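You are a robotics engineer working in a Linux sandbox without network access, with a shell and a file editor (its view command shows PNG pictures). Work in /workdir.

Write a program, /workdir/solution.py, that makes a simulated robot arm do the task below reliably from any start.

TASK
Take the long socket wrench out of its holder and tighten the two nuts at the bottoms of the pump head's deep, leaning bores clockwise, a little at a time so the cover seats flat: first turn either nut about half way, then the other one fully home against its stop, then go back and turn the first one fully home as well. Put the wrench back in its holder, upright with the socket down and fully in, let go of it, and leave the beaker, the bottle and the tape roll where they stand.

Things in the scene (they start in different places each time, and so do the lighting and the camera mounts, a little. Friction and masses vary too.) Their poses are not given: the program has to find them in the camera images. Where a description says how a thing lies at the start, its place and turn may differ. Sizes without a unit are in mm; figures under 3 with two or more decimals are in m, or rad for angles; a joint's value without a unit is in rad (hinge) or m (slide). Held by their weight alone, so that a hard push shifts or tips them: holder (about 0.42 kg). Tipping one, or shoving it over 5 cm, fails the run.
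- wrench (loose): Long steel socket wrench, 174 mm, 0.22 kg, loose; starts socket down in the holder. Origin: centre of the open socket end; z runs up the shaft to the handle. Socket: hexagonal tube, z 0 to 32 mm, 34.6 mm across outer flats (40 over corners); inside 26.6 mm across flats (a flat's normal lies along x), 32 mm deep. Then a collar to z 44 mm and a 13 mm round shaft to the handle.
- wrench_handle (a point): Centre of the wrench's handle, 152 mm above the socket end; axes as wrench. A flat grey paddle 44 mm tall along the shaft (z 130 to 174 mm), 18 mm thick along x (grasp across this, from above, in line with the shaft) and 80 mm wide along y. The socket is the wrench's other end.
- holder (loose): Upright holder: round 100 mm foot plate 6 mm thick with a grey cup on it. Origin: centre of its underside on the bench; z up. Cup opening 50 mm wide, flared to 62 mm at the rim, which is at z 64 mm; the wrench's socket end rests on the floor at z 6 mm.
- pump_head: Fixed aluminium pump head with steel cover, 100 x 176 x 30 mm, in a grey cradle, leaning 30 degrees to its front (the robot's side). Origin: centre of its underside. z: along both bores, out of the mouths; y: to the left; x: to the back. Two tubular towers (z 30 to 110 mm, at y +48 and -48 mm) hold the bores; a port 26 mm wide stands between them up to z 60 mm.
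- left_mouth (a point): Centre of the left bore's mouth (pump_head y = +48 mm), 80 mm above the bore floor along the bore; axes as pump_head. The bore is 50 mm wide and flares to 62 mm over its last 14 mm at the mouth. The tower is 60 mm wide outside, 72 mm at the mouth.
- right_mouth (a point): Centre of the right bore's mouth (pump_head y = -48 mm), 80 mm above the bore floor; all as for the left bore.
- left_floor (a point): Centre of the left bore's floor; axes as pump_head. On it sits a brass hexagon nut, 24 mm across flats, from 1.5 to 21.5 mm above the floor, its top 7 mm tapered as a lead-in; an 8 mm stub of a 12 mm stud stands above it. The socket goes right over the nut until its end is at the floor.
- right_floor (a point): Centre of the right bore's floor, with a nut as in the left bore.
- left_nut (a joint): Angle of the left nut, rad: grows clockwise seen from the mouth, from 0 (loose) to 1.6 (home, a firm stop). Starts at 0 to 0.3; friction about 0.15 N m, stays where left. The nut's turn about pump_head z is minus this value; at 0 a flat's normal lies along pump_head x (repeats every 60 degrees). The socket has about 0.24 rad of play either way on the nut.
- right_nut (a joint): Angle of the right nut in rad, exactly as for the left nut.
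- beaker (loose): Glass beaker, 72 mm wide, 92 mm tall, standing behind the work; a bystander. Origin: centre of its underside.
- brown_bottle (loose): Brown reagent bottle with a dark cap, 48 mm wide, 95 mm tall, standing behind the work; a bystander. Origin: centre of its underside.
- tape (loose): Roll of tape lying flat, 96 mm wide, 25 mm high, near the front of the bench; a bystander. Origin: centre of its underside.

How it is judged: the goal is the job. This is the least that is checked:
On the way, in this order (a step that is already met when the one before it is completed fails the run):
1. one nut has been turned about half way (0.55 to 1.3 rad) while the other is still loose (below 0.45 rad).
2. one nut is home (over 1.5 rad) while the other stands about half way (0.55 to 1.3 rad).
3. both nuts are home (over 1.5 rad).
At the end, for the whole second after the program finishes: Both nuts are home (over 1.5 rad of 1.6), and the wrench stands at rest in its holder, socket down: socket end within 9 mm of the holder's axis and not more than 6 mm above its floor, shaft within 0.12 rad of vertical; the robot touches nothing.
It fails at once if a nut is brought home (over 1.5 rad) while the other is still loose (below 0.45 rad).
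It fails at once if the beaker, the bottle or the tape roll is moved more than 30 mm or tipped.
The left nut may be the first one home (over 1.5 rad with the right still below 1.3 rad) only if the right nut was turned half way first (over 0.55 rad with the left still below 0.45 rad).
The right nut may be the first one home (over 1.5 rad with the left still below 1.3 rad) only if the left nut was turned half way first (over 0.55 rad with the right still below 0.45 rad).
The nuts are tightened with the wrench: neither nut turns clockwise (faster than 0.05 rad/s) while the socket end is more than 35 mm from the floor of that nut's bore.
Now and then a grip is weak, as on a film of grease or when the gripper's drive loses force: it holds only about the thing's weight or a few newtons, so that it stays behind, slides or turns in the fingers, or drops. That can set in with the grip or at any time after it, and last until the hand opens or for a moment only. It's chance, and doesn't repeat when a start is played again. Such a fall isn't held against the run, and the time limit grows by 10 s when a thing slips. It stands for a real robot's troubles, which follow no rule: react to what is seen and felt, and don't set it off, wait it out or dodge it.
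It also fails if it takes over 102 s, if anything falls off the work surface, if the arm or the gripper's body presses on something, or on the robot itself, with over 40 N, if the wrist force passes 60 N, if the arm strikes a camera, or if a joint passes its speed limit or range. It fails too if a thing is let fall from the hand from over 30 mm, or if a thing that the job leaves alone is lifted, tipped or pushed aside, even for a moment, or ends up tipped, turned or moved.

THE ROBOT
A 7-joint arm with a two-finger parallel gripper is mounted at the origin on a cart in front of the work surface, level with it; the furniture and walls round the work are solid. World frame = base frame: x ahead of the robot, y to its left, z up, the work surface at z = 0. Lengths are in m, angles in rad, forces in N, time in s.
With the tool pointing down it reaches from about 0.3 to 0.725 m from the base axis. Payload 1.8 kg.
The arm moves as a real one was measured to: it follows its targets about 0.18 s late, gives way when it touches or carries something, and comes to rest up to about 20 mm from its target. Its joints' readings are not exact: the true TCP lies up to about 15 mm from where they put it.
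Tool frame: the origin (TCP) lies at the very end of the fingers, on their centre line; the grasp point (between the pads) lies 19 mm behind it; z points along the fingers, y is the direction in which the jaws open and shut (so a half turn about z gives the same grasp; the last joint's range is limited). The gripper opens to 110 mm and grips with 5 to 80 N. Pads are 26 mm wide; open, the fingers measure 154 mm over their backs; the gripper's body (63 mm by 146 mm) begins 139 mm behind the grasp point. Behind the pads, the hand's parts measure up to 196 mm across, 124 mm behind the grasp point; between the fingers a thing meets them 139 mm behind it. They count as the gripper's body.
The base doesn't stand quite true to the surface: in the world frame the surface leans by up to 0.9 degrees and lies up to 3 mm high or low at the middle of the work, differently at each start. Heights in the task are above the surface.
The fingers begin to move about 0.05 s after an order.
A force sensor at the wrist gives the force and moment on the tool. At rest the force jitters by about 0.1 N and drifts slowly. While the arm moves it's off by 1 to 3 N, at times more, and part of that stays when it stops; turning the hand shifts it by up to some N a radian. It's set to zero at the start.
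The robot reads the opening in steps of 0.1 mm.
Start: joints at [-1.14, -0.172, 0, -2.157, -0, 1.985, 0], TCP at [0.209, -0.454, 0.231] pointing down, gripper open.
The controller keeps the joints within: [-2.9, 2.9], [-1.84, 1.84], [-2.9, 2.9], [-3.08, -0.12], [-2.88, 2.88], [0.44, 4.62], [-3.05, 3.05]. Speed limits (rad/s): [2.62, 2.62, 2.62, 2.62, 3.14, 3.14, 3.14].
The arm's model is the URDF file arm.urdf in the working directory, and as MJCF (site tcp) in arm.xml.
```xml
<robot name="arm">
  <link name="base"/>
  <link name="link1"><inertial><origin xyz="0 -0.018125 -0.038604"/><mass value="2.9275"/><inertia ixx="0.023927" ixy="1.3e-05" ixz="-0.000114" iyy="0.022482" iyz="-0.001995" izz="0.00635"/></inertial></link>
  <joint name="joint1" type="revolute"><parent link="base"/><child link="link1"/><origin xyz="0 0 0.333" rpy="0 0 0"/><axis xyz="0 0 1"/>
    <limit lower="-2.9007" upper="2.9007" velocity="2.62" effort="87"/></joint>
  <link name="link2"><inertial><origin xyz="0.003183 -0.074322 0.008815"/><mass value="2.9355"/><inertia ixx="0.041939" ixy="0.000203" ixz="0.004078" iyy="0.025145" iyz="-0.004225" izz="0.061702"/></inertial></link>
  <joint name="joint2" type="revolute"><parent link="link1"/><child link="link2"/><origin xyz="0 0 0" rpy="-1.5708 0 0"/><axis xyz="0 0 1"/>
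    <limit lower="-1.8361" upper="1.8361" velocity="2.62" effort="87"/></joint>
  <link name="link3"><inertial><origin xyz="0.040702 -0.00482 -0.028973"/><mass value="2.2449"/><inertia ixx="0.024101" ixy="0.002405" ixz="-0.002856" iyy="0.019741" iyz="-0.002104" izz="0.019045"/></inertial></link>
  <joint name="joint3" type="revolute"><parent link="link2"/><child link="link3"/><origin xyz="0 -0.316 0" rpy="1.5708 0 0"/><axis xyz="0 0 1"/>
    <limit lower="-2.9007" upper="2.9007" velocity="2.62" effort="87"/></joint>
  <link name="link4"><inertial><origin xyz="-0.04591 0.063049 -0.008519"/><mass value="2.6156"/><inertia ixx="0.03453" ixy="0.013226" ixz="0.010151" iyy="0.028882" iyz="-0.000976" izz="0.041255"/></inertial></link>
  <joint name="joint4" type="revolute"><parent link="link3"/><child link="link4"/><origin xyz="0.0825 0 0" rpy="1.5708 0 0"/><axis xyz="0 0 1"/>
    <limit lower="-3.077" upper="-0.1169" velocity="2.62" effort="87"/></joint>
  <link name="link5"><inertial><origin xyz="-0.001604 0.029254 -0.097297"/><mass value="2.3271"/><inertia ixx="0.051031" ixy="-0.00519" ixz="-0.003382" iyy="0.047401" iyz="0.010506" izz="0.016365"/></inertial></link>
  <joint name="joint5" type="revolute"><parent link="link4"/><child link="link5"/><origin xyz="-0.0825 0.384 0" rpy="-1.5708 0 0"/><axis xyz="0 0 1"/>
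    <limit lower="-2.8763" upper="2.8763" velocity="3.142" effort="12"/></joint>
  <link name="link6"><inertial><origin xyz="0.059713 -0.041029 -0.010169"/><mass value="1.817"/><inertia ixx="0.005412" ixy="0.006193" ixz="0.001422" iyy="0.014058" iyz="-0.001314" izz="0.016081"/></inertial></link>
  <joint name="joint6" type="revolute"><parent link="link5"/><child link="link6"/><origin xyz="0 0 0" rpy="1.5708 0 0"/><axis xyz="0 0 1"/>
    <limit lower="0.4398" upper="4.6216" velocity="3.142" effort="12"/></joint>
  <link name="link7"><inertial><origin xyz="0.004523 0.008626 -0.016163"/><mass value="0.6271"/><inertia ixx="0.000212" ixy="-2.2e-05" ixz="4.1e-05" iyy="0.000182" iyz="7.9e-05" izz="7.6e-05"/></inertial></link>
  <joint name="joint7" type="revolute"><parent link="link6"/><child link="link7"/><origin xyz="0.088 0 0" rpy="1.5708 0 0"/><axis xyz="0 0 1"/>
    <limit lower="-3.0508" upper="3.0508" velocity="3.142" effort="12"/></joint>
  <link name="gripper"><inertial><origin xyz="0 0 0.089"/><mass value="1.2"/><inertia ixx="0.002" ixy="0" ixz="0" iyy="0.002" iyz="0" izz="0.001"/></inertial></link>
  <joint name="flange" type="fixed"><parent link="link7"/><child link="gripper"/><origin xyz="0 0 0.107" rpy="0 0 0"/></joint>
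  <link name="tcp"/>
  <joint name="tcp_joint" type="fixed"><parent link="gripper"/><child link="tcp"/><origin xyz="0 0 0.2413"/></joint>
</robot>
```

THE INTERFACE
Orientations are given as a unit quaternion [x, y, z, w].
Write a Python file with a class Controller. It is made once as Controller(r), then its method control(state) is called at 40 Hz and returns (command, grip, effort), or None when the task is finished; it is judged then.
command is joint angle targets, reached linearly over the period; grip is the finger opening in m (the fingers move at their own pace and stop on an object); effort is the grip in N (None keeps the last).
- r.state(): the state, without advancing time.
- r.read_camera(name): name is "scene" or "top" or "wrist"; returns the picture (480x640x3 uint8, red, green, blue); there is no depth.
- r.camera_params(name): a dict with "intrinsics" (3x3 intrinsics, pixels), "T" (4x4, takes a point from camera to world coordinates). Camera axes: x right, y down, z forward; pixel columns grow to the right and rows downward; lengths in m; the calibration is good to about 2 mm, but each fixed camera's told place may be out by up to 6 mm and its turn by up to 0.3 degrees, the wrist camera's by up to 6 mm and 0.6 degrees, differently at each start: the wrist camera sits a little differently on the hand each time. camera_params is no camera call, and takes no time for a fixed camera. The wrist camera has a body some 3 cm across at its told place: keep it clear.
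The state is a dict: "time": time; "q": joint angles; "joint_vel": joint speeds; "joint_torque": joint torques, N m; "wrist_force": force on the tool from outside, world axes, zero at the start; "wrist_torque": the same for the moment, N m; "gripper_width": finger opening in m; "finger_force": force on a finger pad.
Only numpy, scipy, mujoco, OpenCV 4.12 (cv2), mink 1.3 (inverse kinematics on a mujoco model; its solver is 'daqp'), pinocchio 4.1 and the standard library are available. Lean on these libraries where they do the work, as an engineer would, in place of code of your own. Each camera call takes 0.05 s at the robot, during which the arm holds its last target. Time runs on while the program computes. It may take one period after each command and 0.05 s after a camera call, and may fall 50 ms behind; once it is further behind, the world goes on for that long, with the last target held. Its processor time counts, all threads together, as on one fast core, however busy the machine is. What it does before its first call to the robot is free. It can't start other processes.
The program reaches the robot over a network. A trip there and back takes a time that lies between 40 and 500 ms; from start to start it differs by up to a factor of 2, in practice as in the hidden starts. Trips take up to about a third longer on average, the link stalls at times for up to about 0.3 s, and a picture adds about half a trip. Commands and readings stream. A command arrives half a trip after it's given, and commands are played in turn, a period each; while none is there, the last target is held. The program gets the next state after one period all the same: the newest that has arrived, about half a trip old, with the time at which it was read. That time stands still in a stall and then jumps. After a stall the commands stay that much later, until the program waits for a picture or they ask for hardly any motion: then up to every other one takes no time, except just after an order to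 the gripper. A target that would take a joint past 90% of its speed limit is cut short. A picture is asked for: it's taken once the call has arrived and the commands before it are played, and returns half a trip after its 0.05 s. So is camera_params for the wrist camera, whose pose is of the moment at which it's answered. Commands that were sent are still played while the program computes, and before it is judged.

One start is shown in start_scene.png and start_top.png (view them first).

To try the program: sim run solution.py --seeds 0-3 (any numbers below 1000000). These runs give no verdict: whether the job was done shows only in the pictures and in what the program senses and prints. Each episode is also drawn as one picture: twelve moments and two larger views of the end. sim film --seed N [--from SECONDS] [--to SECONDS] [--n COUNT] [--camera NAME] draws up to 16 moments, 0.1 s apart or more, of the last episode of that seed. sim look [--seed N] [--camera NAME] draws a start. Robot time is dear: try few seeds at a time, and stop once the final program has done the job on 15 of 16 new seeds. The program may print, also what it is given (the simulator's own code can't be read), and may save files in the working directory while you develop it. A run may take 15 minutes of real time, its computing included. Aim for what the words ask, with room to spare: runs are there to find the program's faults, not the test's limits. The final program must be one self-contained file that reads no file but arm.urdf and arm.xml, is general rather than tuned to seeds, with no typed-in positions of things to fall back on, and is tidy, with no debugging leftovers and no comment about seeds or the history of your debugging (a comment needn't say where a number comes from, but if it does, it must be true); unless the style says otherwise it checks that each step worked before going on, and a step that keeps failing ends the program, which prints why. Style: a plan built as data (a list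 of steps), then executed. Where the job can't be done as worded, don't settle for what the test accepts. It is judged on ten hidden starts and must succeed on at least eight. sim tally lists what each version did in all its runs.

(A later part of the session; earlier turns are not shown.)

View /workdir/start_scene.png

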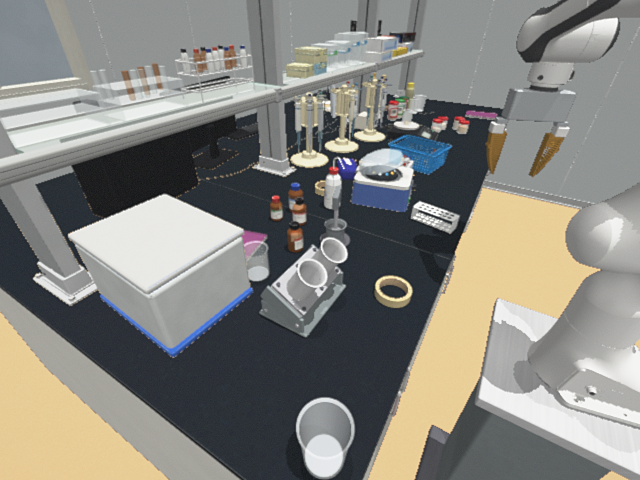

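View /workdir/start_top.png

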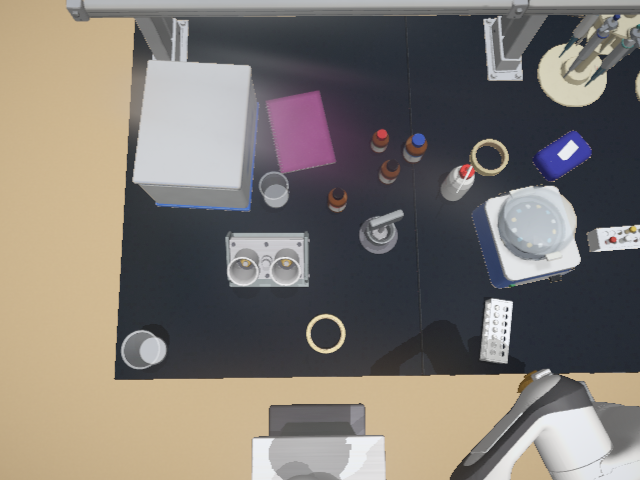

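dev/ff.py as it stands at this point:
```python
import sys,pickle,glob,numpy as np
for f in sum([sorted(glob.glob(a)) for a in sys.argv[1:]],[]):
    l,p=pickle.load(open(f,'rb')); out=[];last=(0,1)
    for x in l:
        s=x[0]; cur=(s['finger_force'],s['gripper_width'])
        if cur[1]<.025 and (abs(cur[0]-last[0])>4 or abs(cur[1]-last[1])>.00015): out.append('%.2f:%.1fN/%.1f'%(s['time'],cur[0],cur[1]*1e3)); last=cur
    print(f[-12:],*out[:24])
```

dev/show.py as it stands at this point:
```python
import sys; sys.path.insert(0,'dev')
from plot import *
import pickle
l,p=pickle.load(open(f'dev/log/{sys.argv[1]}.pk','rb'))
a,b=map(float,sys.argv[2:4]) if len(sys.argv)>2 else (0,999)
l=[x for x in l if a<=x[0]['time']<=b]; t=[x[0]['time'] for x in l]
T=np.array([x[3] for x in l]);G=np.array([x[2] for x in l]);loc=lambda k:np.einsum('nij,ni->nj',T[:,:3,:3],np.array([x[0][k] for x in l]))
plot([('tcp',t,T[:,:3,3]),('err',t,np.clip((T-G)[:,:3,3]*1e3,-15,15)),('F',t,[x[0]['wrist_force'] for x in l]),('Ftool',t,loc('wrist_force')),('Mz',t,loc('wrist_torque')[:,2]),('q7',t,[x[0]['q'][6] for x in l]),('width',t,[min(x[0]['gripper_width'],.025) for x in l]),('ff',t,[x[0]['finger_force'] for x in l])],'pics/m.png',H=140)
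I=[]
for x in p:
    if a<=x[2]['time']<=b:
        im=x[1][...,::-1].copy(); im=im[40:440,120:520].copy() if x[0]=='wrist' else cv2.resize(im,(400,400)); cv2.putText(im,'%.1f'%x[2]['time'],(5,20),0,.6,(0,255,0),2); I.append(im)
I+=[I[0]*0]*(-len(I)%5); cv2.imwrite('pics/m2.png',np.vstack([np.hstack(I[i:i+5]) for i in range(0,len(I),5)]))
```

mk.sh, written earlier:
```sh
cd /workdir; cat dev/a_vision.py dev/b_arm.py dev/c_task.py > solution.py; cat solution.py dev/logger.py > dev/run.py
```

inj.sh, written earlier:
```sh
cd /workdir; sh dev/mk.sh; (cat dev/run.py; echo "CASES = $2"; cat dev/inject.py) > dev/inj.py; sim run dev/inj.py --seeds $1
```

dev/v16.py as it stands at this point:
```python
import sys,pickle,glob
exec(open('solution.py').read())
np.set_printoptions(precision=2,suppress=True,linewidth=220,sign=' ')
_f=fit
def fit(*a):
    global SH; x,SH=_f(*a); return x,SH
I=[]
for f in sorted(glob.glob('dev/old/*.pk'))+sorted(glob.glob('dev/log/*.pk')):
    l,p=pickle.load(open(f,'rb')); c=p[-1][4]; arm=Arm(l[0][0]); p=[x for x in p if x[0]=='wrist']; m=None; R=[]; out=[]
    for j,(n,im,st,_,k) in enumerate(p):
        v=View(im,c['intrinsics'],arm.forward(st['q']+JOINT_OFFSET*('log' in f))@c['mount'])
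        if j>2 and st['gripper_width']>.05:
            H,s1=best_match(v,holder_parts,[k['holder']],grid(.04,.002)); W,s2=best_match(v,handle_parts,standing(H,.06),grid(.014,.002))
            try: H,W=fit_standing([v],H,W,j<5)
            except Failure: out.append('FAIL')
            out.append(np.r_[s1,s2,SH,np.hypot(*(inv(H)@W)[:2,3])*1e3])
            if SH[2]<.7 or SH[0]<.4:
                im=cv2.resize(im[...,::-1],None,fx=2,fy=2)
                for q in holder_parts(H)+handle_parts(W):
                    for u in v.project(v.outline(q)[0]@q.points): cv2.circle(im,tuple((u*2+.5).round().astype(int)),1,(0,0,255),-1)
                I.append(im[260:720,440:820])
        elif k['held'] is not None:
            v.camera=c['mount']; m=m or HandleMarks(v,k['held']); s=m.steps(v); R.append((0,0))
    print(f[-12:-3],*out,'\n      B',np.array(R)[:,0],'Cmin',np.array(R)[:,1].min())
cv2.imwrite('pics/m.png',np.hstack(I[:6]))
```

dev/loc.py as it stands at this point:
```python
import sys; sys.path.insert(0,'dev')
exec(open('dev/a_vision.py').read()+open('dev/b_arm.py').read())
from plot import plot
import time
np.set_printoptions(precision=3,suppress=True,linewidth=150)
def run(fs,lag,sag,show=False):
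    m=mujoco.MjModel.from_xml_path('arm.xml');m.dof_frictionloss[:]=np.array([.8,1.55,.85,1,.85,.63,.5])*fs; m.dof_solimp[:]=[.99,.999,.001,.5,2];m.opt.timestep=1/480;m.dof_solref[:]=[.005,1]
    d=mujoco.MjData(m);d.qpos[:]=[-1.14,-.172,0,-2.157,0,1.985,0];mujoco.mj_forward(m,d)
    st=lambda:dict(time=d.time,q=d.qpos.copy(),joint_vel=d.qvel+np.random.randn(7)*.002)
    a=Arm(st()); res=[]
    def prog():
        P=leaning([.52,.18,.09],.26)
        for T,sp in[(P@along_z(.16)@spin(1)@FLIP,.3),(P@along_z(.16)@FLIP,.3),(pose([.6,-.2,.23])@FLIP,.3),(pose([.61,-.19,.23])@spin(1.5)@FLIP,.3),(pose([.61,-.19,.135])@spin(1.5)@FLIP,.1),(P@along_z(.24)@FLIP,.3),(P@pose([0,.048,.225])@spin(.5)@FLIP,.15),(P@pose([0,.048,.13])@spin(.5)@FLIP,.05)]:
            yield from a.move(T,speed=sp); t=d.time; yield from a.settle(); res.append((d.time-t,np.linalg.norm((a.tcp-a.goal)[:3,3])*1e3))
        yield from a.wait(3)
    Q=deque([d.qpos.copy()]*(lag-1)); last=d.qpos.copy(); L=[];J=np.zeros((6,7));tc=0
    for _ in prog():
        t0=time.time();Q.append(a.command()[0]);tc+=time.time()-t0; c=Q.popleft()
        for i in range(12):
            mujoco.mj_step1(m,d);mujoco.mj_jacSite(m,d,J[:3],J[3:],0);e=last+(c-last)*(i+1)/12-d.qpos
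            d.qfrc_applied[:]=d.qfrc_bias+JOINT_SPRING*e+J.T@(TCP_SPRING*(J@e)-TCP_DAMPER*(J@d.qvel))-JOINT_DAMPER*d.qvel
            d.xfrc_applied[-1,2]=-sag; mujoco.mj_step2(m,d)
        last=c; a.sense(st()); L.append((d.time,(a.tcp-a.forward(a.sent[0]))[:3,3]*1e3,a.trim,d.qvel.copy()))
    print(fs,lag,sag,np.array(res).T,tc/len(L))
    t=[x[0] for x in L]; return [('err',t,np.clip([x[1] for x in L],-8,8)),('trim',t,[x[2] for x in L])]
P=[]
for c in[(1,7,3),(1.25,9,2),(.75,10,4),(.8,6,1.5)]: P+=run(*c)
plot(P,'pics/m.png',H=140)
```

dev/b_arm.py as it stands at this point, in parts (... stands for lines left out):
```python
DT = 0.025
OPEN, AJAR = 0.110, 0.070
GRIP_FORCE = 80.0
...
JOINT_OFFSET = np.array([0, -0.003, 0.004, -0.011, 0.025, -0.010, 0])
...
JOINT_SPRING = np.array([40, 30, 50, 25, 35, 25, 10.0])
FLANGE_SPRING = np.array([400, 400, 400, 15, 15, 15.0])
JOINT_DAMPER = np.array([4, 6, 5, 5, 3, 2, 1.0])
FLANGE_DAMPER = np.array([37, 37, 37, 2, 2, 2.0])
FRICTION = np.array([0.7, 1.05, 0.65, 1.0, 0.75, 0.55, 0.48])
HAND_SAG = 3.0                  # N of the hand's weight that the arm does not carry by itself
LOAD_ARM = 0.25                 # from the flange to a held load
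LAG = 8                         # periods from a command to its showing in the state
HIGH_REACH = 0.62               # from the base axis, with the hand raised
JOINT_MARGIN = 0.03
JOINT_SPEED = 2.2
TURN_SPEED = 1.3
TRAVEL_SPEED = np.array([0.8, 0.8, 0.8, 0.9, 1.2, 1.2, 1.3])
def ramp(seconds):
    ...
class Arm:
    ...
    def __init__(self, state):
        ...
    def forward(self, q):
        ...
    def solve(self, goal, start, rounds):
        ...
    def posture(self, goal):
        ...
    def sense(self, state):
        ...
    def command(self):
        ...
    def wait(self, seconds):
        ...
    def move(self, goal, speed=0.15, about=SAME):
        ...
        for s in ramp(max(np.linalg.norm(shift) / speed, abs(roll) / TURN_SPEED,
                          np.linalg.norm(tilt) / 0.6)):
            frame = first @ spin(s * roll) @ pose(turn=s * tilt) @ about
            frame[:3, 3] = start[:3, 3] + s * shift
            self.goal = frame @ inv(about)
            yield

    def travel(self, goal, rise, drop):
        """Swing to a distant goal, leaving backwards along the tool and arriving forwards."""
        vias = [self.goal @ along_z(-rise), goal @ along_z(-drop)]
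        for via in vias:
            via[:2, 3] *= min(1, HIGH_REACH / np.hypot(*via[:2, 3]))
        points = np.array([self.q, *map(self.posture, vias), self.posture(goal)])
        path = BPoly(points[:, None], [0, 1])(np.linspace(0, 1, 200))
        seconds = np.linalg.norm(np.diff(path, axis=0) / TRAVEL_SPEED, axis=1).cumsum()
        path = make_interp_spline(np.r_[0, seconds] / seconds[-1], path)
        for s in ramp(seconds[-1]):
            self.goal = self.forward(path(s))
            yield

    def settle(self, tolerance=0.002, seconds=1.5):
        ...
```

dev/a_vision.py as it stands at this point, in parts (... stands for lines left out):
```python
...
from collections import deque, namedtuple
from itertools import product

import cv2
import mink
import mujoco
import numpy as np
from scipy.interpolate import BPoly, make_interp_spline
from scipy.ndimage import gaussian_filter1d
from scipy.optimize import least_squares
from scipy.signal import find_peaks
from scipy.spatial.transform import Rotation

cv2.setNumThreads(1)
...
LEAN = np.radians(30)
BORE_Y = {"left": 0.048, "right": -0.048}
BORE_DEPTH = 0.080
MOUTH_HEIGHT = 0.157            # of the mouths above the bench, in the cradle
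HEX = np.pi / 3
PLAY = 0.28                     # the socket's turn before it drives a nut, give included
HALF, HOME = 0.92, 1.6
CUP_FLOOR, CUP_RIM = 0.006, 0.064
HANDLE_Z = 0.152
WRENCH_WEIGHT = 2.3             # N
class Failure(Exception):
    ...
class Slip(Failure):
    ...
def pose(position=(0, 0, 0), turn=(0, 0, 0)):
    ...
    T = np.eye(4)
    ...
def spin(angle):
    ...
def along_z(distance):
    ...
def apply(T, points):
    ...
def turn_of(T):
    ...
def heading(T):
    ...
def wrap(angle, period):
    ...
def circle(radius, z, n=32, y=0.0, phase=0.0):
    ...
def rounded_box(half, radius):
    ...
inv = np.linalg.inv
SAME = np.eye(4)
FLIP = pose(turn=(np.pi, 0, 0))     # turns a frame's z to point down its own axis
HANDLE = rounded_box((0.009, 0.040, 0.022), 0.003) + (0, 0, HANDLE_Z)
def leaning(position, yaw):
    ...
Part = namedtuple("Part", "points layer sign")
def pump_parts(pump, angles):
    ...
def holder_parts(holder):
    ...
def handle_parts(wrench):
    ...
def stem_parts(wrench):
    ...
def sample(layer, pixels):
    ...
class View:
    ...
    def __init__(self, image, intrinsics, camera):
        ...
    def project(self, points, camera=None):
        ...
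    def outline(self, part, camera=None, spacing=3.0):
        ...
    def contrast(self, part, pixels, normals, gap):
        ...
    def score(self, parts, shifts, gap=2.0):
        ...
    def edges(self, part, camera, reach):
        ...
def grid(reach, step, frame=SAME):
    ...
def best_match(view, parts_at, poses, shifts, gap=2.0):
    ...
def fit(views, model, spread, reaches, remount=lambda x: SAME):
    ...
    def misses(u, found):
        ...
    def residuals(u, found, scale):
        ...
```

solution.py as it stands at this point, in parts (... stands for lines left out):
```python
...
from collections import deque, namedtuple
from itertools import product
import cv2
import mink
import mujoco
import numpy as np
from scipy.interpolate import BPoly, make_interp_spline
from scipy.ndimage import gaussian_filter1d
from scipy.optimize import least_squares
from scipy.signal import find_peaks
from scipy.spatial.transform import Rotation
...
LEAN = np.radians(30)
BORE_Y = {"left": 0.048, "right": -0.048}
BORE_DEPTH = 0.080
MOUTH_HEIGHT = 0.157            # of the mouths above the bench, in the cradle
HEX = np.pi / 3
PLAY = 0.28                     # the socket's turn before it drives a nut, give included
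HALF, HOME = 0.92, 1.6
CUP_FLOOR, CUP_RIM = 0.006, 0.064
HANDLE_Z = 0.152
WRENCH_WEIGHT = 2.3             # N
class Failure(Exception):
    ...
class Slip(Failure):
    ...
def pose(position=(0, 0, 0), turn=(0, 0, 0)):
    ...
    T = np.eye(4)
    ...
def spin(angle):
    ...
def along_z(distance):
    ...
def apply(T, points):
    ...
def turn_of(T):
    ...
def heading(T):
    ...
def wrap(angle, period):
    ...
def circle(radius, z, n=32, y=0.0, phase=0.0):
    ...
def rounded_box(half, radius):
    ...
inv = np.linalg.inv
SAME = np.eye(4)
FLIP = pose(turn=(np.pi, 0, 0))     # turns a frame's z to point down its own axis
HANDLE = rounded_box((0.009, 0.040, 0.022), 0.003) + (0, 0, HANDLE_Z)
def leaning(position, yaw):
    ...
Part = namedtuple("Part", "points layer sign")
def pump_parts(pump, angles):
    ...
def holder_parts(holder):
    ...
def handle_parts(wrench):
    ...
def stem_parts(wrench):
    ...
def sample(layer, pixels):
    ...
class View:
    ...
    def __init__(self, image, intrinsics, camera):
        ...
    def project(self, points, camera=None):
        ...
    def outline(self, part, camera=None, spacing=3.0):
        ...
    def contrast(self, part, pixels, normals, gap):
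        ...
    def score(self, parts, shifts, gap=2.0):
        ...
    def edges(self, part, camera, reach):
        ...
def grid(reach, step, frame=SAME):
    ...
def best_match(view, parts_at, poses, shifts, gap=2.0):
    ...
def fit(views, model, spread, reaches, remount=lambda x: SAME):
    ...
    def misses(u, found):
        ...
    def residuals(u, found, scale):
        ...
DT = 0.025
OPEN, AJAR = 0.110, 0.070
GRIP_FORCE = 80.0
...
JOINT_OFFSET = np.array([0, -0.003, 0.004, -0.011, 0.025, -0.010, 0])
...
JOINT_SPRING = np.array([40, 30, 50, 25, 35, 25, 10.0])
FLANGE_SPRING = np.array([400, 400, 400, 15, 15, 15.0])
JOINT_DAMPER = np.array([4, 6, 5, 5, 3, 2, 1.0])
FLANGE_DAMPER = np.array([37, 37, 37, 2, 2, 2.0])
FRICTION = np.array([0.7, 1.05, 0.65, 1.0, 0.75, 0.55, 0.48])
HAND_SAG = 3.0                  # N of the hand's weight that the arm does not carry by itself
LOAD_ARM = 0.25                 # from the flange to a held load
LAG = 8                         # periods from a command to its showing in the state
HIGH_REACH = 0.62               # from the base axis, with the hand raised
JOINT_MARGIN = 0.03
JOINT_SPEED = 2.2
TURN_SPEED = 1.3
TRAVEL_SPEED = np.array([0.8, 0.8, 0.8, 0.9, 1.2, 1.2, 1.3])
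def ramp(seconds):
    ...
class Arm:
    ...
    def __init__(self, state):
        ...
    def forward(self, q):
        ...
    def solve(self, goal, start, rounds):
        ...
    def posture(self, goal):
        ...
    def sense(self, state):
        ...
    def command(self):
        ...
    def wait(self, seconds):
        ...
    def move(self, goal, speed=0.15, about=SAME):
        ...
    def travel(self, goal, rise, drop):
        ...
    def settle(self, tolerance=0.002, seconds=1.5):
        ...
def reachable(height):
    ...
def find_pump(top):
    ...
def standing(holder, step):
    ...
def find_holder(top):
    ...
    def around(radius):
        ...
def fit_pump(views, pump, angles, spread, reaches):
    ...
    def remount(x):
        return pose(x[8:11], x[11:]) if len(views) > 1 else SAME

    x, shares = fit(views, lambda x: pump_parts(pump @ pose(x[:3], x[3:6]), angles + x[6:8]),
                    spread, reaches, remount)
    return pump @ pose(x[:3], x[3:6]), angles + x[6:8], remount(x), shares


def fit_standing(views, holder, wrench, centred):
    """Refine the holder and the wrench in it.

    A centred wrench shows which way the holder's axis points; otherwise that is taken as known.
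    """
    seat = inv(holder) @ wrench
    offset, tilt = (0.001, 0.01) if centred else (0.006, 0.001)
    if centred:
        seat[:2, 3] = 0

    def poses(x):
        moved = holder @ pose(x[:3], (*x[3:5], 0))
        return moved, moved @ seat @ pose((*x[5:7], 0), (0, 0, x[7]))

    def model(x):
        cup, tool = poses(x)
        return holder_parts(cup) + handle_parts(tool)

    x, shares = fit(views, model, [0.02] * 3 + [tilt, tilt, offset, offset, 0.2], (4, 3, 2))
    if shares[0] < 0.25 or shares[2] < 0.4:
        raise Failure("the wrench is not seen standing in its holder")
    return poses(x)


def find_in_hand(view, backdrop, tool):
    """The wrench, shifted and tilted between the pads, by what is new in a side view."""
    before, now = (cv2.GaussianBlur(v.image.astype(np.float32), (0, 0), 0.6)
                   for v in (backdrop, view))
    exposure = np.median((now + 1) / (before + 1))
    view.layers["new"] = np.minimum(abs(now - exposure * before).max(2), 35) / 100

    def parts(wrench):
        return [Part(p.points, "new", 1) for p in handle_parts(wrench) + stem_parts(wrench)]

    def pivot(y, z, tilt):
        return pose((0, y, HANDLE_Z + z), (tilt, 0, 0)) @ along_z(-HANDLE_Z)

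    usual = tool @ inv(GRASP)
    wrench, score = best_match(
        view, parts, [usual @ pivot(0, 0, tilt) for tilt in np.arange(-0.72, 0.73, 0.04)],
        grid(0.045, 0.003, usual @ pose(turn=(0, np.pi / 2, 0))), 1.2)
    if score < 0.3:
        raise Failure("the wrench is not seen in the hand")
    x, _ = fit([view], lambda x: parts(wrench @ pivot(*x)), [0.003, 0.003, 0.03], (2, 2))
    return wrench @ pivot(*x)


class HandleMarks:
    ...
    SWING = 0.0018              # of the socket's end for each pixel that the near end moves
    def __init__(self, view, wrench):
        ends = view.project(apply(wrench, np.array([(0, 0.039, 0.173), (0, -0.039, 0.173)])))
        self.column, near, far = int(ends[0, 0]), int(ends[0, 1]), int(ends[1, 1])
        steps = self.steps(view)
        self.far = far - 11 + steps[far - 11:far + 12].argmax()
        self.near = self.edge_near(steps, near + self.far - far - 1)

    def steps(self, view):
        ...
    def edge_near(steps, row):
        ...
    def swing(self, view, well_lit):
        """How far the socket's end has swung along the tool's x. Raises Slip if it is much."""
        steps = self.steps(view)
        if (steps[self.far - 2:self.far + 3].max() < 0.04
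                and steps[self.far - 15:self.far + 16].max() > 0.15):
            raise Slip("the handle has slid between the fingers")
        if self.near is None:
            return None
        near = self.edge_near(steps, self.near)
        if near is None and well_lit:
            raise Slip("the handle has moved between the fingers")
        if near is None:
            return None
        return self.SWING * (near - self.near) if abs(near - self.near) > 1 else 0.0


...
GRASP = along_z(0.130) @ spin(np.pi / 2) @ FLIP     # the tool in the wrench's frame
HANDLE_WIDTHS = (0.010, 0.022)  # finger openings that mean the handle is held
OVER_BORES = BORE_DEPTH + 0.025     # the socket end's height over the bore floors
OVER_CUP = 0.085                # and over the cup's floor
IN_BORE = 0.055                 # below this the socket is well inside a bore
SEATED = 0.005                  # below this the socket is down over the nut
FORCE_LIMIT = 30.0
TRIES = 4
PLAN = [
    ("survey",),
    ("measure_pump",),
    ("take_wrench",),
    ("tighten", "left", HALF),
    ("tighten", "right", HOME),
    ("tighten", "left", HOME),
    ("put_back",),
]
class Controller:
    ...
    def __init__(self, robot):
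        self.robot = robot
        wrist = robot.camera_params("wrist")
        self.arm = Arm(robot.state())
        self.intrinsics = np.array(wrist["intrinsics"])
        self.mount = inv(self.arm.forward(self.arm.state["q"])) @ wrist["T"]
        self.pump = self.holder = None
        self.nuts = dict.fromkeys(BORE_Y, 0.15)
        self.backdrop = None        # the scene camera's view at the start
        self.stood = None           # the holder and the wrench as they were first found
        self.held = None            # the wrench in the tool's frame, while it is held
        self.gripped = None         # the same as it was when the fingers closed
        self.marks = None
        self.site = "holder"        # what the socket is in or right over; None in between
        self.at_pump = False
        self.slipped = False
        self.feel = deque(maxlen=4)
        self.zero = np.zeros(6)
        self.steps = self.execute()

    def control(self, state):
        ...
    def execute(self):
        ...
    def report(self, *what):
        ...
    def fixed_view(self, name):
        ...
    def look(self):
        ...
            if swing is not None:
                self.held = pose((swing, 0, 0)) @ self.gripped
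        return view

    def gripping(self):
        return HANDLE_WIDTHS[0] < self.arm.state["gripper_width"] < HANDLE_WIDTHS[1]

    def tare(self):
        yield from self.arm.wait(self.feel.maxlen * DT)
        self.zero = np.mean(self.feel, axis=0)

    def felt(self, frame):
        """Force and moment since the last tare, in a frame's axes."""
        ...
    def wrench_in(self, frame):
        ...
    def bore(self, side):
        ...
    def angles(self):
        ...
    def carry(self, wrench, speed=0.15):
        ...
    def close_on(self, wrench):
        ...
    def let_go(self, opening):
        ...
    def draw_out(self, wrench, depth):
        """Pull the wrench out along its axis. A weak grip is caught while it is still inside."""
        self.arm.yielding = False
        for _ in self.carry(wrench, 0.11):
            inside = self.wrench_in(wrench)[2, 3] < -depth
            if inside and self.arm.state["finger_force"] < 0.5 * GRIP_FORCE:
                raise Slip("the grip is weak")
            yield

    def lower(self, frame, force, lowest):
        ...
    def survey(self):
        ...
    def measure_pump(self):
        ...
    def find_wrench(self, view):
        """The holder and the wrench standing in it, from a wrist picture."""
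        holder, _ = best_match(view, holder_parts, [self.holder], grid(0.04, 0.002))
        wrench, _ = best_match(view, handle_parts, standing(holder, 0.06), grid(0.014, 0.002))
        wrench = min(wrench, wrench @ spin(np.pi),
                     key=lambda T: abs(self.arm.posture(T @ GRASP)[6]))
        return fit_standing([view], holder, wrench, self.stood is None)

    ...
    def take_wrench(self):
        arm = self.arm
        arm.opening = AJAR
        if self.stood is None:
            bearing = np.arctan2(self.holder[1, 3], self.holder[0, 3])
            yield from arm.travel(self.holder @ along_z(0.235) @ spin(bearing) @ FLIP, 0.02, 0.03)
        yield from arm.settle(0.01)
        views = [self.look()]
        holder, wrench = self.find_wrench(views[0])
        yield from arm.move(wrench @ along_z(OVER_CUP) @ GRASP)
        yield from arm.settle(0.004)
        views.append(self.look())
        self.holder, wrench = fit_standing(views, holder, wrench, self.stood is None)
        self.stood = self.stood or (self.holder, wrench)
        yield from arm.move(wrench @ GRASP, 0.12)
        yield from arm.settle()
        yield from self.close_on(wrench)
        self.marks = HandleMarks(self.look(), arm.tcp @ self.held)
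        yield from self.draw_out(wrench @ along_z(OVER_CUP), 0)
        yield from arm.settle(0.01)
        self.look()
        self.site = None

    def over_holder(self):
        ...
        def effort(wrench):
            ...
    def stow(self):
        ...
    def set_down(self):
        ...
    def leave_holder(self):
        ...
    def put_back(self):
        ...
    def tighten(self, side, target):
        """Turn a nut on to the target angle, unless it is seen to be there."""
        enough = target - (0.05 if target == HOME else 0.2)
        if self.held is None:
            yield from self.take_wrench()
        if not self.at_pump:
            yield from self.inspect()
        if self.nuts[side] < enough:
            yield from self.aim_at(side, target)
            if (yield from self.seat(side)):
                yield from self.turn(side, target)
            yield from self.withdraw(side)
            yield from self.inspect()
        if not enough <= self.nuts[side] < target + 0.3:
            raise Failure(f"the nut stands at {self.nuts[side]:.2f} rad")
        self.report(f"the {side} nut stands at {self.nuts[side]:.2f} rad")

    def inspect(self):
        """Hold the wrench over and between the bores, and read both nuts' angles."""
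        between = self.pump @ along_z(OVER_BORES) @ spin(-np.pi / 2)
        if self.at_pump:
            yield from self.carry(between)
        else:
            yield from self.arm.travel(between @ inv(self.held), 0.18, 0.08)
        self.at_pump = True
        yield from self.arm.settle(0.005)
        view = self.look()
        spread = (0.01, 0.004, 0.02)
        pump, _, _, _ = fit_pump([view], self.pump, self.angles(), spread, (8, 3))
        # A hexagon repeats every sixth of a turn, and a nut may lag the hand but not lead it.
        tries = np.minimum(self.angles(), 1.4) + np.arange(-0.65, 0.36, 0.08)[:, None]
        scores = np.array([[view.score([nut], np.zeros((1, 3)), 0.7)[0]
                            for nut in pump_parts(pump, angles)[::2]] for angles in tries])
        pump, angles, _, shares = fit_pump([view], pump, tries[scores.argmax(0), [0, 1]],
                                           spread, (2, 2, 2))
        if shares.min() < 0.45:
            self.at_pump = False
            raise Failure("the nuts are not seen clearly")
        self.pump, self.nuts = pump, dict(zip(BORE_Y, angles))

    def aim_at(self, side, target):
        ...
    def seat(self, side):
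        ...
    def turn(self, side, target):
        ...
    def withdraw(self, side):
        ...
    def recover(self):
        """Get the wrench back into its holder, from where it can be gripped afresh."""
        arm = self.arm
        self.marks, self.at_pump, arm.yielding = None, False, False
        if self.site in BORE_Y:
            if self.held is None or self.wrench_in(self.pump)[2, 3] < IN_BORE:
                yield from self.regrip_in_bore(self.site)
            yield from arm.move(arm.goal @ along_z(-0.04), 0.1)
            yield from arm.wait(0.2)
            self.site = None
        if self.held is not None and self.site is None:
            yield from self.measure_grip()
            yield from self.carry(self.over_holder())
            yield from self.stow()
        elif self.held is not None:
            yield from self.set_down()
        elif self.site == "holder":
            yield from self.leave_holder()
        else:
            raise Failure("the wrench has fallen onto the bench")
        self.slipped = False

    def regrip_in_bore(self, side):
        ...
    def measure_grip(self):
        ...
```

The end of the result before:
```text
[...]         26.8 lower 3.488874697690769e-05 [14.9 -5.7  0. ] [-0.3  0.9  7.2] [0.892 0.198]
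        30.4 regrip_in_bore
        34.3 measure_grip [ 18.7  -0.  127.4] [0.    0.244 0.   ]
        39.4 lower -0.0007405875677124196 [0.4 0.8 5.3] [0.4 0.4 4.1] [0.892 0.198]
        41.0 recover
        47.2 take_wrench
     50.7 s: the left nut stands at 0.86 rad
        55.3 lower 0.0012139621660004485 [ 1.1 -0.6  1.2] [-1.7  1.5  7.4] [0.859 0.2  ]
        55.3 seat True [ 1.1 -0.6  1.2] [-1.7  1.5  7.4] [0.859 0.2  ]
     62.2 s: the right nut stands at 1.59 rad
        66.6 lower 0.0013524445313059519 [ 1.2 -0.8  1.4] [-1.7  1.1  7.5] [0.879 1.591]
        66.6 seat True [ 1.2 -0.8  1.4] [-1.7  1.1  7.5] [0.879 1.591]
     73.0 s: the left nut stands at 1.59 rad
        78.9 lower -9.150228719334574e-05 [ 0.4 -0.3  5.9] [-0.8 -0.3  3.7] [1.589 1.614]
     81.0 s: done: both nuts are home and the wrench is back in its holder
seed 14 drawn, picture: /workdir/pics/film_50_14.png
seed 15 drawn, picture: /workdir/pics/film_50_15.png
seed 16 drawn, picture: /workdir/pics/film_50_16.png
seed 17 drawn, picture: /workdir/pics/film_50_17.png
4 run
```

```bash
cd /workdir; python - <<'E'
s=open('dev/c_task.py').read()
def rep(a,b):
    global s
    assert s.count(a)==1,(a,s.count(a)); s=s.replace(a,b)
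a=s.index("def fit_standing");b=s.index("def find_in_hand")
s=s[:a]+'''def fit_standing(views, holder, wrench):
    """Refine the holder and the wrench that stands in it."""
    def poses(x):
        return pose(x[:3]) @ holder, pose(x[[3, 4, 2]]) @ wrench @ spin(x[5])

    def model(x):
        cup, tool = poses(x)
        return holder_parts(cup) + handle_parts(tool)

    x, shares = fit(views, model, [0.02] * 5 + [0.2], (5, 3, 2))
    if shares[0] < 0.25 or shares[2] < 0.35:
        raise Failure("the wrench is not seen standing in its holder")
    return poses(x)


def centred(holder, wrench):
    """The wrench, leant about its handle by as much as the bench may, to stand mid-cup."""
    x, y = np.clip((inv(wrench) @ holder)[:2, 3] / HANDLE_Z, -0.016, 0.016)
    return wrench @ pose((0, 0, HANDLE_Z), (y, -x, 0)) @ along_z(-HANDLE_Z)


'''+s[b:]
rep("fit_standing([view], holder, wrench, self.stood is None)","fit_standing([view], holder, wrench)")
rep('''fit_standing(views, holder, wrench, self.stood is None)
        self.stood = self.stood or (self.holder, wrench)
''','''fit_standing(views, holder, wrench)
        if self.stood is None:
            wrench = centred(self.holder, wrench)
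            self.stood = self.holder, wrench
''')
rep("self.near = self.edge_near(steps, near + self.far - far - 1)","self.near = self.last = self.edge_near(steps, near + self.far - far - 1)")
rep('''        near = self.edge_near(steps, self.near)
        if near is None and well_lit:
            raise Slip("the handle has moved between the fingers")
        if near is None:
            return None
''','''        near = self.edge_near(steps, self.last)
        if near is None and not well_lit:
            return None
        if near is None or abs(near - self.near) > 6:
            raise Slip("the handle has turned between the fingers")
        self.last = near
''')
open('dev/c_task.py','w').write(s)
E
sh dev/mk.sh; python -c "
exec(open('solution.py').read()); print(centred(pose((.002,-.001,0)),spin(1.))[:3,3])"; sed -i 's/fit_standing(\[v\],H,W,j<5)/fit_standing([v],H,W)/; s/m=m or HandleMarks.*/R.append((0,0))/' dev/v16.py; OMP_NUM_THREADS=1 python dev/v16.py 2>&1 | grep -v Cmin | cut -c1-260; python dev/ff.py 'dev/log/*' | cut -c1-330; python dev/show.py 02031 12 24
```

View /workdir/pics/m.png

```text
[ 1.99992786e-03 -9.99963932e-04  1.64470718e-05]
old/02664 [ 0.6   0.9   0.62  0.49  0.93  3.02] [ 0.79  0.89  0.86  0.58  0.86  2.82] [ 0.84  0.88  0.85  0.6   0.92  2.06] 
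old/06088 [ 0.62  0.8   0.64  0.24  0.68  6.54] [ 0.79  0.72  0.84  0.24  0.69  6.93] [ 0.84  0.64  0.76  0.71  0.76  5.66] 
old/08171 [ 0.82  0.87  0.66  0.59  0.88  3.66] [ 0.85  0.91  0.5   0.85  0.77  3.77] [ 0.73  0.89  0.37  0.82  0.84  4.85] 
old/08524 [ 0.73  0.84  0.82  0.29  0.83  4.81] [ 0.88  0.77  0.57  0.89  0.82  1.7 ] [ 0.89  0.85  0.85  0.65  0.88  1.98] 
old/14195 [ 0.63  0.86  0.65  0.23  0.94  5.5 ] [ 0.82  0.88  0.85  0.4   0.86  4.91] [ 0.86  0.86  0.83  0.68  0.8   3.51] 
old/17190 [ 0.5   0.68  0.53  0.33  0.88  3.88] [ 0.66  0.75  0.88  0.33  0.83  5.23] [ 0.71  0.69  0.72  0.64  0.84  4.76] 
old/25294 [ 0.6   0.91  0.65  0.49  0.97  2.92] [ 0.7   0.85  0.84  0.39  0.88  3.01] [ 0.87  0.9   0.8   0.59  0.89  4.79] 
old/29444 [ 0.59  0.89  0.64  0.41  0.93  3.29] [ 0.9   0.87  0.64  0.85  0.79  1.63] [ 0.81  0.74  0.67  0.84  0.78  3.87] 
old/38256 [ 0.49  0.81  0.63  0.29  0.86  3.92] [ 0.68  0.78  0.82  0.45  0.92  4.04] [ 0.7   0.71  0.82  0.48  0.73  5.14] 
old/40136 [ 0.74  0.81  0.8   0.47  0.93  3.62] [ 0.82  0.84  0.85  0.47  0.8   4.23] [ 0.79  0.83  0.86  0.58  0.91  5.1 ] 
old/92363 [ 0.7   0.75  0.41  0.74  0.9   4.05] [ 0.76  0.79  0.44  0.84  0.81  4.66] [ 0.89  0.76  0.84  0.81  0.77  4.57] 
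old/92819 [ 0.55  0.83  0.61  0.22  0.9   5.74] [ 0.63  0.87  0.83  0.26  0.92  6.69] [ 0.73  0.79  0.81  0.58  0.82  5.56] 
old/95063 [ 0.64  0.93  0.62  0.1   0.97  6.12] [ 0.9   0.89  0.51  0.74  0.84  3.86] [ 0.87  0.89  0.77  0.71  0.9   1.7 ] 
log/02031 [ 0.59  0.88  0.67  0.46  0.92  2.83] [ 0.79  0.88  0.83  0.45  0.82  2.93] [ 0.84  0.86  0.83  0.75  0.84  0.49] [ 0.82  0.85  0.85  0.71  0.8   0.86] [ 0.85  0.88  0.85  0.75  0.75  1.28] [ 0.83  0.89  0.85  0.66  0.79  1.  ] [ 0.82  0.91  0.76  0.
log/02995 [ 0.74  0.78  0.72  0.54  0.95  0.74] [ 0.82  0.91  0.83  0.79  0.8   0.45] [ 0.89  0.73  0.7   0.87  0.8   2.17] [ 0.88  0.75  0.71  0.88  0.72  2.02] [ 0.91  0.88  0.8   0.8   0.88  1.06] 
log/18307 [ 0.7   0.93  0.63  0.45  0.92  2.48] [ 0.77  0.83  0.81  0.67  0.9   1.79] [ 0.85  0.83  0.86  0.7   0.95  2.57] [ 0.89  0.83  0.77  0.79  0.77  1.61] [ 0.89  0.8   0.85  0.63  0.88  1.95] 
log/92363 [ 0.72  0.89  0.82  0.57  0.93  1.5 ] [ 0.87  0.81  0.75  0.81  0.88  0.81] [ 0.89  0.78  0.82  0.78  0.83  1.01] [ 0.84  0.77  0.79  0.81  0.78  4.52] [ 0.89  0.82  0.85  0.85  0.85  0.96] 
log/02031.pk 13.28:0.0N/24.4 13.30:81.7N/15.8 15.64:59.8N/15.5 15.67:27.3N/16.6 15.69:20.2N/17.0 15.74:82.8N/15.4 15.77:80.0N/15.0 26.38:1.4N/18.2 26.41:0.0N/24.3 31.12:80.7N/15.5 31.14:80.0N/15.1 41.90:80.0N/16.7 41.92:80.0N/17.6 41.95:80.0N/17.8 41.98:80.0N/18.1 42.10:80.0N/18.4 43.27:0.0N/18.4 43.42:0.0N/15.3 43.45:0.0N/9.6 4
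log/02995.pk 15.22:1.3N/21.1 15.24:80.0N/15.8 36.89:34.8N/16.2 36.92:20.8N/17.0 36.94:13.2N/17.4 36.99:8.0N/17.7 39.54:0.1N/18.2 39.57:0.0N/22.5 40.84:0.4N/19.7 40.87:80.1N/15.8 52.83:27.7N/16.5 52.85:0.0N/20.7 58.01:0.0N/21.1 58.03:80.0N/15.8 82.06:27.9N/16.3 82.08:0.0N/20.7
log/18307.pk 14.18:0.0N/21.1 14.21:80.0N/15.8 17.20:34.1N/16.2 17.23:19.2N/17.0 17.25:11.1N/17.4 17.27:6.9N/17.7 24.27:5.1N/18.0 27.34:0.1N/18.4 27.37:0.0N/22.7 28.94:4.3N/19.7 28.97:77.8N/16.1 39.94:31.1N/16.7 39.97:0.0N/20.9 45.29:1.7N/17.7 45.32:80.0N/15.8 79.40:28.0N/16.3 79.42:0.0N/20.7
log/92363.pk 12.59:0.0N/24.4 12.61:3.6N/17.7 12.63:80.0N/15.8 13.12:80.0N/16.7 13.16:80.0N/17.7 13.18:80.0N/18.0 13.22:80.0N/18.2 13.85:0.0N/18.4 13.97:0.0N/16.7 14.01:0.0N/9.6 14.03:0.0N/5.7 14.05:0.0N/4.0 14.07:0.0N/2.4 14.11:0.0N/1.2 14.12:0.0N/0.8 14.15:0.0N/0.5 14.45:0.0N/2.0 14.47:0.0N/7.3 14.50:0.0N/14.7 14.53:0.0N/23.4 1
```

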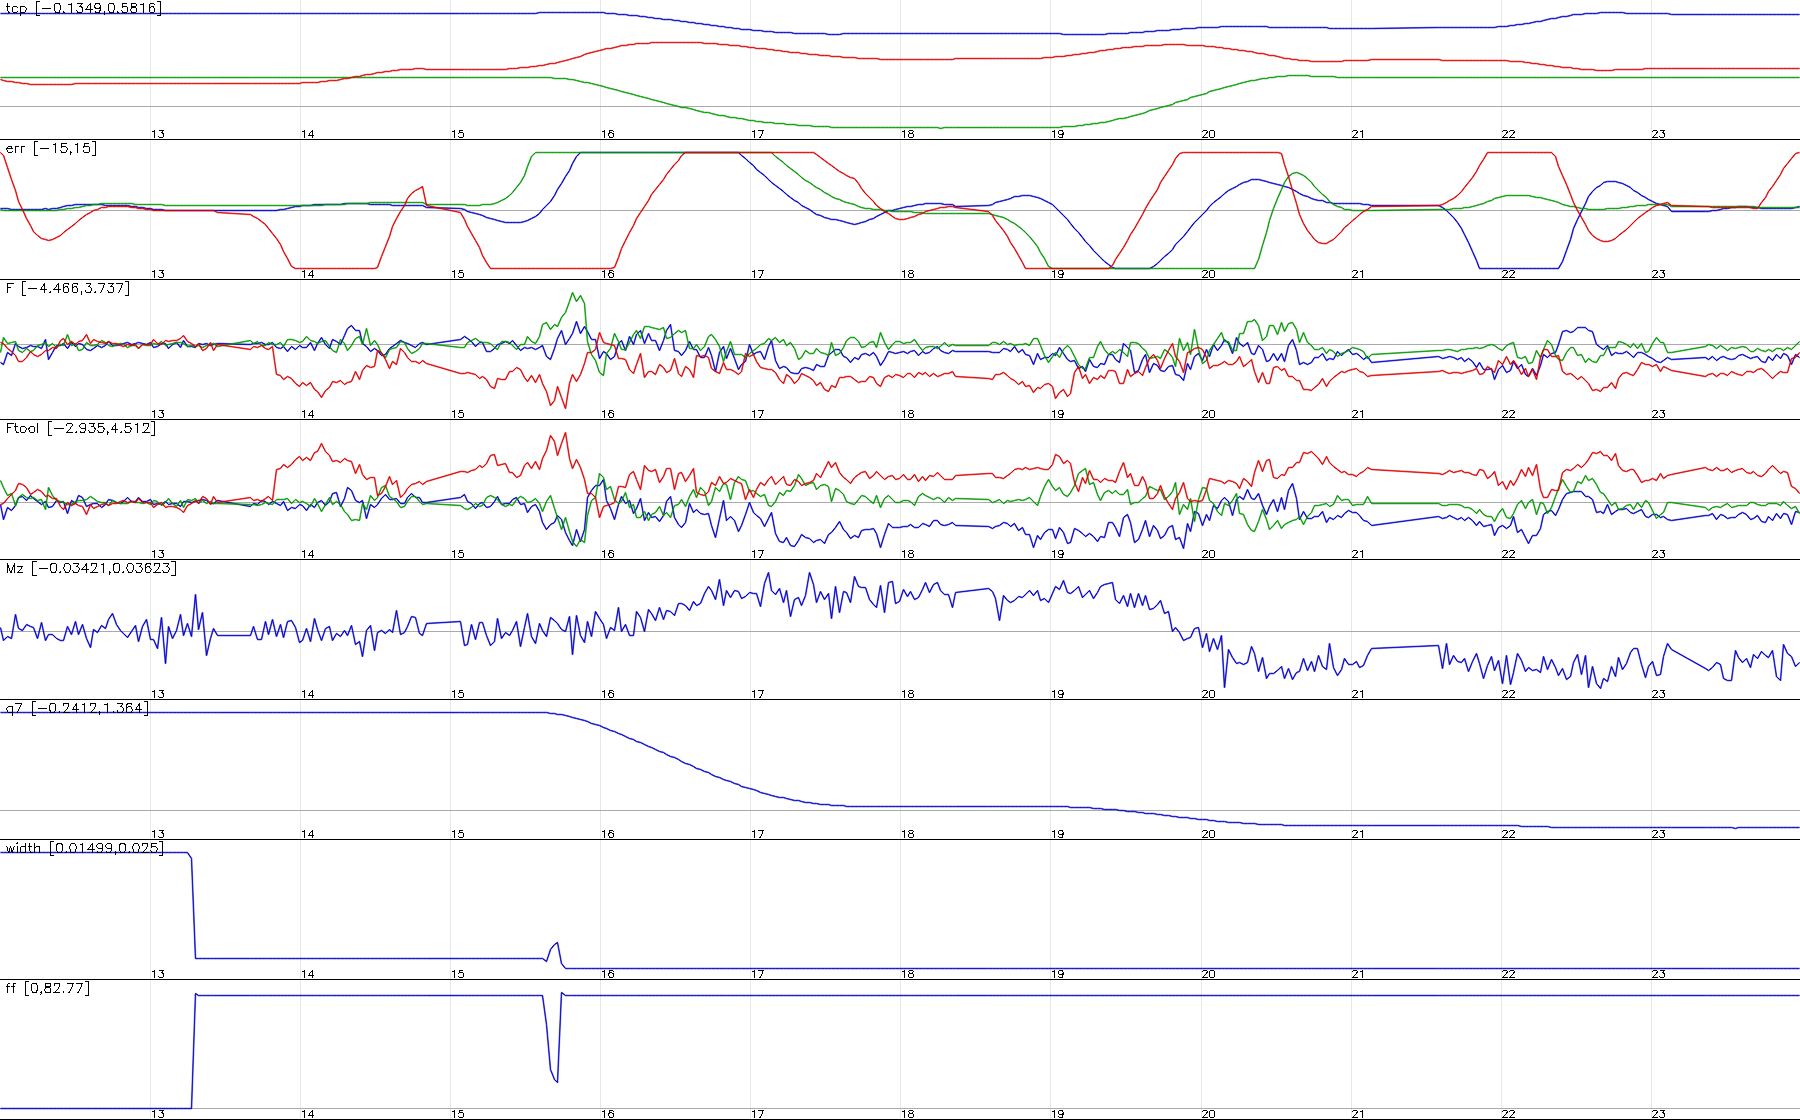

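```bash
cd /workdir; python - <<'E'
def rep(a,b):
    global s
    assert s.count(a)==1,(a,s.count(a)); s=s.replace(a,b)
s=open('dev/b_arm.py').read()
rep('''    def travel(self, goal, rise, drop):
        """Swing to a distant goal, leaving backwards along the tool and arriving forwards."""
''','''    def travel(self, goal, rise, drop, turn_back=lambda: False):
        """Swing to a distant goal, leaving backwards along the tool and arriving forwards.

        Glides back to the start as soon as turn_back() says so. Returns whether it arrived.
        """
''')
rep('''        for s in ramp(seconds[-1]):
            self.goal = self.forward(path(s))
            yield
''','''        duration = seconds[-1] * (1.25 if self.load else 1)
        shares = ramp(duration)
        for share, rate in zip(shares, np.gradient(shares, DT)):
            self.goal = self.forward(path(share))
            yield
            if turn_back():
                end = 1.2 + 1.5 * share * duration
                back = CubicHermiteSpline([0, end], [share, 0], [rate, 0])
                for t in np.linspace(0, end, round(end / DT) + 1)[1:]:
                    self.goal = self.forward(path(min(back(t), 1)))
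                    yield
                return False
        return True
''')
open('dev/b_arm.py','w').write(s)
s=open('dev/a_vision.py').read()
rep("import BPoly, make","import BPoly, CubicHermiteSpline, make")
open('dev/a_vision.py','w').write(s)
s=open('dev/c_task.py').read()
rep('''    def tare(self):''','''    def weak(self):
        return self.arm.state["finger_force"] < 0.5 * GRIP_FORCE

    def tare(self):''')
rep('''            inside = self.wrench_in(wrench)[2, 3] < -depth
            if inside and self.arm.state["finger_force"] < 0.5 * GRIP_FORCE:''','''            if self.weak() and self.wrench_in(wrench)[2, 3] < -depth:''')
rep('''        else:
            yield from self.arm.travel(between @ inv(self.held), 0.18, 0.08)
''','''        elif not (yield from self.arm.travel(between @ inv(self.held), 0.18, 0.08, self.weak)):
            yield from self.arm.settle(0.005)
            self.look()
            self.site = "holder"
            raise Slip("the grip is weak")
''')
rep('''        if shares.min() < 0.45:
            self.at_pump = False
''','''        if shares.min() < 0.45:
            self.nuts_seen = False
''')
rep('''        self.pump, self.nuts = pump, dict(zip(BORE_Y, angles))''','''        self.pump, self.nuts, self.nuts_seen = pump, dict(zip(BORE_Y, angles)), True''')
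rep('''        if not self.at_pump:
            yield from self.inspect()''','''        if not (self.at_pump and self.nuts_seen):
            yield from self.inspect()''')
rep('''        self.backdrop = None ''','''        self.nuts_seen = False      # whether those angles come from the last look at the nuts
        self.backdrop = None ''')
rep('''        self.marks, self.at_pump, arm.yielding = None, False, False
''','''        self.marks, self.at_pump, arm.yielding = None, False, False
        socket = inv(self.holder) @ arm.tcp @ inv(GRASP)
        if self.held is None and np.hypot(*socket[:2, 3]) < 0.04:
            self.site = "holder"
''')
rep('''            yield from arm.move(arm.goal @ along_z(-0.04), 0.1)
            yield from arm.wait(0.2)
            self.site = None''','''            yield from arm.move(arm.goal @ along_z(-0.04), 0.1)
            yield from arm.wait(0.2)
            self.site = None''')
open('dev/c_task.py','w').write(s)
E
sh dev/inj.sh 18-21 "{'79085':('s.site is None and h>.15',.0177,99,False),'95196':('s.site is None and h>.2',.0181,.45,True),'19645':('n[0]>1.55 and not s.at_pump and z>.14',.0180,.5,True),'43989':('n[0]>.8 and s.site==\"right\" and z<.08',.01795,99,True)}"
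```

```text
seed 18: ran (68.88 s, 1.06 s of it while the program computed)
  peaks (forces smoothed over 0.04 s; joint_speed as a share of its limit): {'wrist_N': 9.07, 'joint_speed': 0.6}
  printed:
    tag 79085
        14.2 take_wrench
    INJECT 15.0
     17.8 s: tighten left 0.92 failed: the grip is weak
        20.1 lower -4.221088654488003e-05 [1.  0.4 6. ] [-0.3 -0.3  3.8] [0.228 0.038]
        21.6 recover
        26.2 take_wrench
        33.9 lower 0.0037817295383132943 [ 2.1 -0.7  3.8] [-1.1  0.7  7.3] [0.232 0.033]
        33.9 seat True [ 2.1 -0.7  3.8] [-1.1  0.7  7.3] [0.232 0.033]
     38.5 s: the left nut stands at 0.91 rad
        42.8 lower 0.00331290936607459 [ 1.8 -0.3  3.3] [-1.   1.2  7.4] [0.913 0.031]
        42.8 seat True [ 1.8 -0.3  3.3] [-1.   1.2  7.4] [0.913 0.031]
     49.5 s: the right nut stands at 1.60 rad
        53.7 lower 0.003339588672537336 [ 1.9 -1.2  3.3] [-1.4  0.4  7.2] [0.899 1.601]
        53.7 seat True [ 1.9 -1.2  3.3] [-1.4  0.4  7.2] [0.899 1.601]
     59.5 s: the left nut stands at 1.60 rad
        65.6 lower -0.00013474778254687902 [0.8 0.5 5.9] [-0.7  0.1  3.7] [1.6   1.604]
     67.4 s: done: both nuts are home and the wrench is back in its holder
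seed 19: ran (19.76 s, 0.71 s of it while the program computed)
  peaks (forces smoothed over 0.04 s; joint_speed as a share of its limit): {'wrist_N': 3.25, 'joint_speed': 0.6}
  printed:
    tag 95196
        16.5 take_wrench
    INJECT 17.6
     18.4 s: tighten left 0.92 failed: the fingers have lost their hold on the handle
     18.4 s: tighten left 0.92 failed: the wrench has fallen onto the bench
     18.4 s: tighten left 0.92 failed: the wrench has fallen onto the bench
     18.4 s: tighten left 0.92 failed: the wrench has fallen onto the bench
     18.4 s: stopping: tighten keeps failing
seed 20: ran (49.4 s, 0.83 s of it while the program computed)
  peaks (forces smoothed over 0.04 s; joint_speed as a share of its limit): {'wrist_N': 13.58, 'joint_speed': 0.6}
  printed:
    tag 19645
        13.7 take_wrench
        20.8 lower -0.0003843817787162196 [-3.7 -3.  -0.4] [-4.8 -1.3  7.1] [0.087 0.018]
        20.8 seat True [-3.7 -3.  -0.4] [-4.8 -1.3  7.1] [0.087 0.018]
     25.6 s: the left nut stands at 0.89 rad
        29.8 lower -0.00046160843942524843 [-3.1 -3.  -0.5] [-4.   0.1  7.7] [0.894 0.019]
        29.8 seat True [-3.1 -3.  -0.5] [-4.   0.1  7.7] [0.894 0.019]
     36.4 s: the right nut stands at 1.60 rad
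        40.4 lower -0.0004842648927192994 [-5.3  1.5 -0.5] [-4.5  0.6  7. ] [0.891 1.598]
        40.4 seat True [-5.3  1.5 -0.5] [-4.5  0.6  7. ] [0.891 1.598]
     46.4 s: the left nut stands at 1.60 rad
    INJECT 47.3
     48.0 s: put_back failed: the fingers have lost their hold on the handle
     48.0 s: put_back failed: the wrench has fallen onto the bench
     48.0 s: put_back failed: the wrench has fallen onto the bench
     48.0 s: put_back failed: the wrench has fallen onto the bench
     48.0 s: stopping: put_back keeps failing
seed 21: stopped at 112.01 s: out of time (112.01 s, 2.2 s of it while the program computed)
  peaks (forces smoothed over 0.04 s; joint_speed as a share of its limit): {'wrist_N': 16.19, 'joint_speed': 0.6}
  printed:
    tag 43989
        17.2 take_wrench
        25.7 lower -0.00644099328084799 [ 0.3  1.1 -6.4] [-1.7 -1.5  7. ] [0.071 0.006]
        25.7 seat True [ 0.3  1.1 -6.4] [-1.7 -1.5  7. ] [0.071 0.006]
     31.1 s: the left nut stands at 0.91 rad
    INJECT 33.9
        36.7 lower -0.01430251910423791 [  5.9   2.9 -14.3] [-0.5 -0.   6.3] [0.911 0.002]
     36.7 s: tighten right 1.6 failed: the wrench gives way in the fingers
        36.7 lower -0.01430251910423791 [  5.9   2.9 -14.3] [-0.5 -0.   6.3] [0.911 0.002]
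        40.2 regrip_in_bore
        44.6 measure_grip [ 15.7  -0.  134.3] [0.    0.229 0.   ]
        49.6 lower 0.0013872484983084299 [1.  1.8 7.4] [0.3 0.5 3.8] [0.911 0.002]
        51.1 recover
        56.9 take_wrench
        64.4 lower 0.06921929138301267 [11.   6.6 69.2] [1.3 0.  7.5] [ 0.904 -0.002]
     64.4 s: tighten right 1.6 failed: the socket has missed the bore
        68.9 measure_grip [-60.   -0.  120.5] [-0.    -0.371 -0.   ]
        74.1 lower -0.004191550770951763 [ 2.9 -1.3  1.8] [-0.4  0.2  3.6] [ 0.904 -0.002]
        75.9 recover
        81.6 take_wrench
        90.8 lower -0.0018223887844777131 [ 2.4  1.2 -1.8] [-2.2 -0.7  7.1] [0.9   0.009]
        90.8 seat True [ 2.4  1.2 -1.8] [-2.2 -0.7  7.1] [0.9   0.009]
     98.2 s: the right nut stands at 1.62 rad
        103.2 lower -0.001302612415637644 [ 2.9  1.8 -1.3] [-1.8 -0.9  7.4] [0.901 1.618]
        103.2 seat True [ 2.9  1.8 -1.3] [-1.8 -0.9  7.4] [0.901 1.618]
    109.7 s: the left nut stands at 1.60 rad
seed 18 drawn, picture: /workdir/pics/film_54_18.png
seed 19 drawn, picture: /workdir/pics/film_54_19.png
seed 20 drawn, picture: /workdir/pics/film_54_20.png
seed 21 drawn, picture: /workdir/pics/film_54_21.png
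4 run
```

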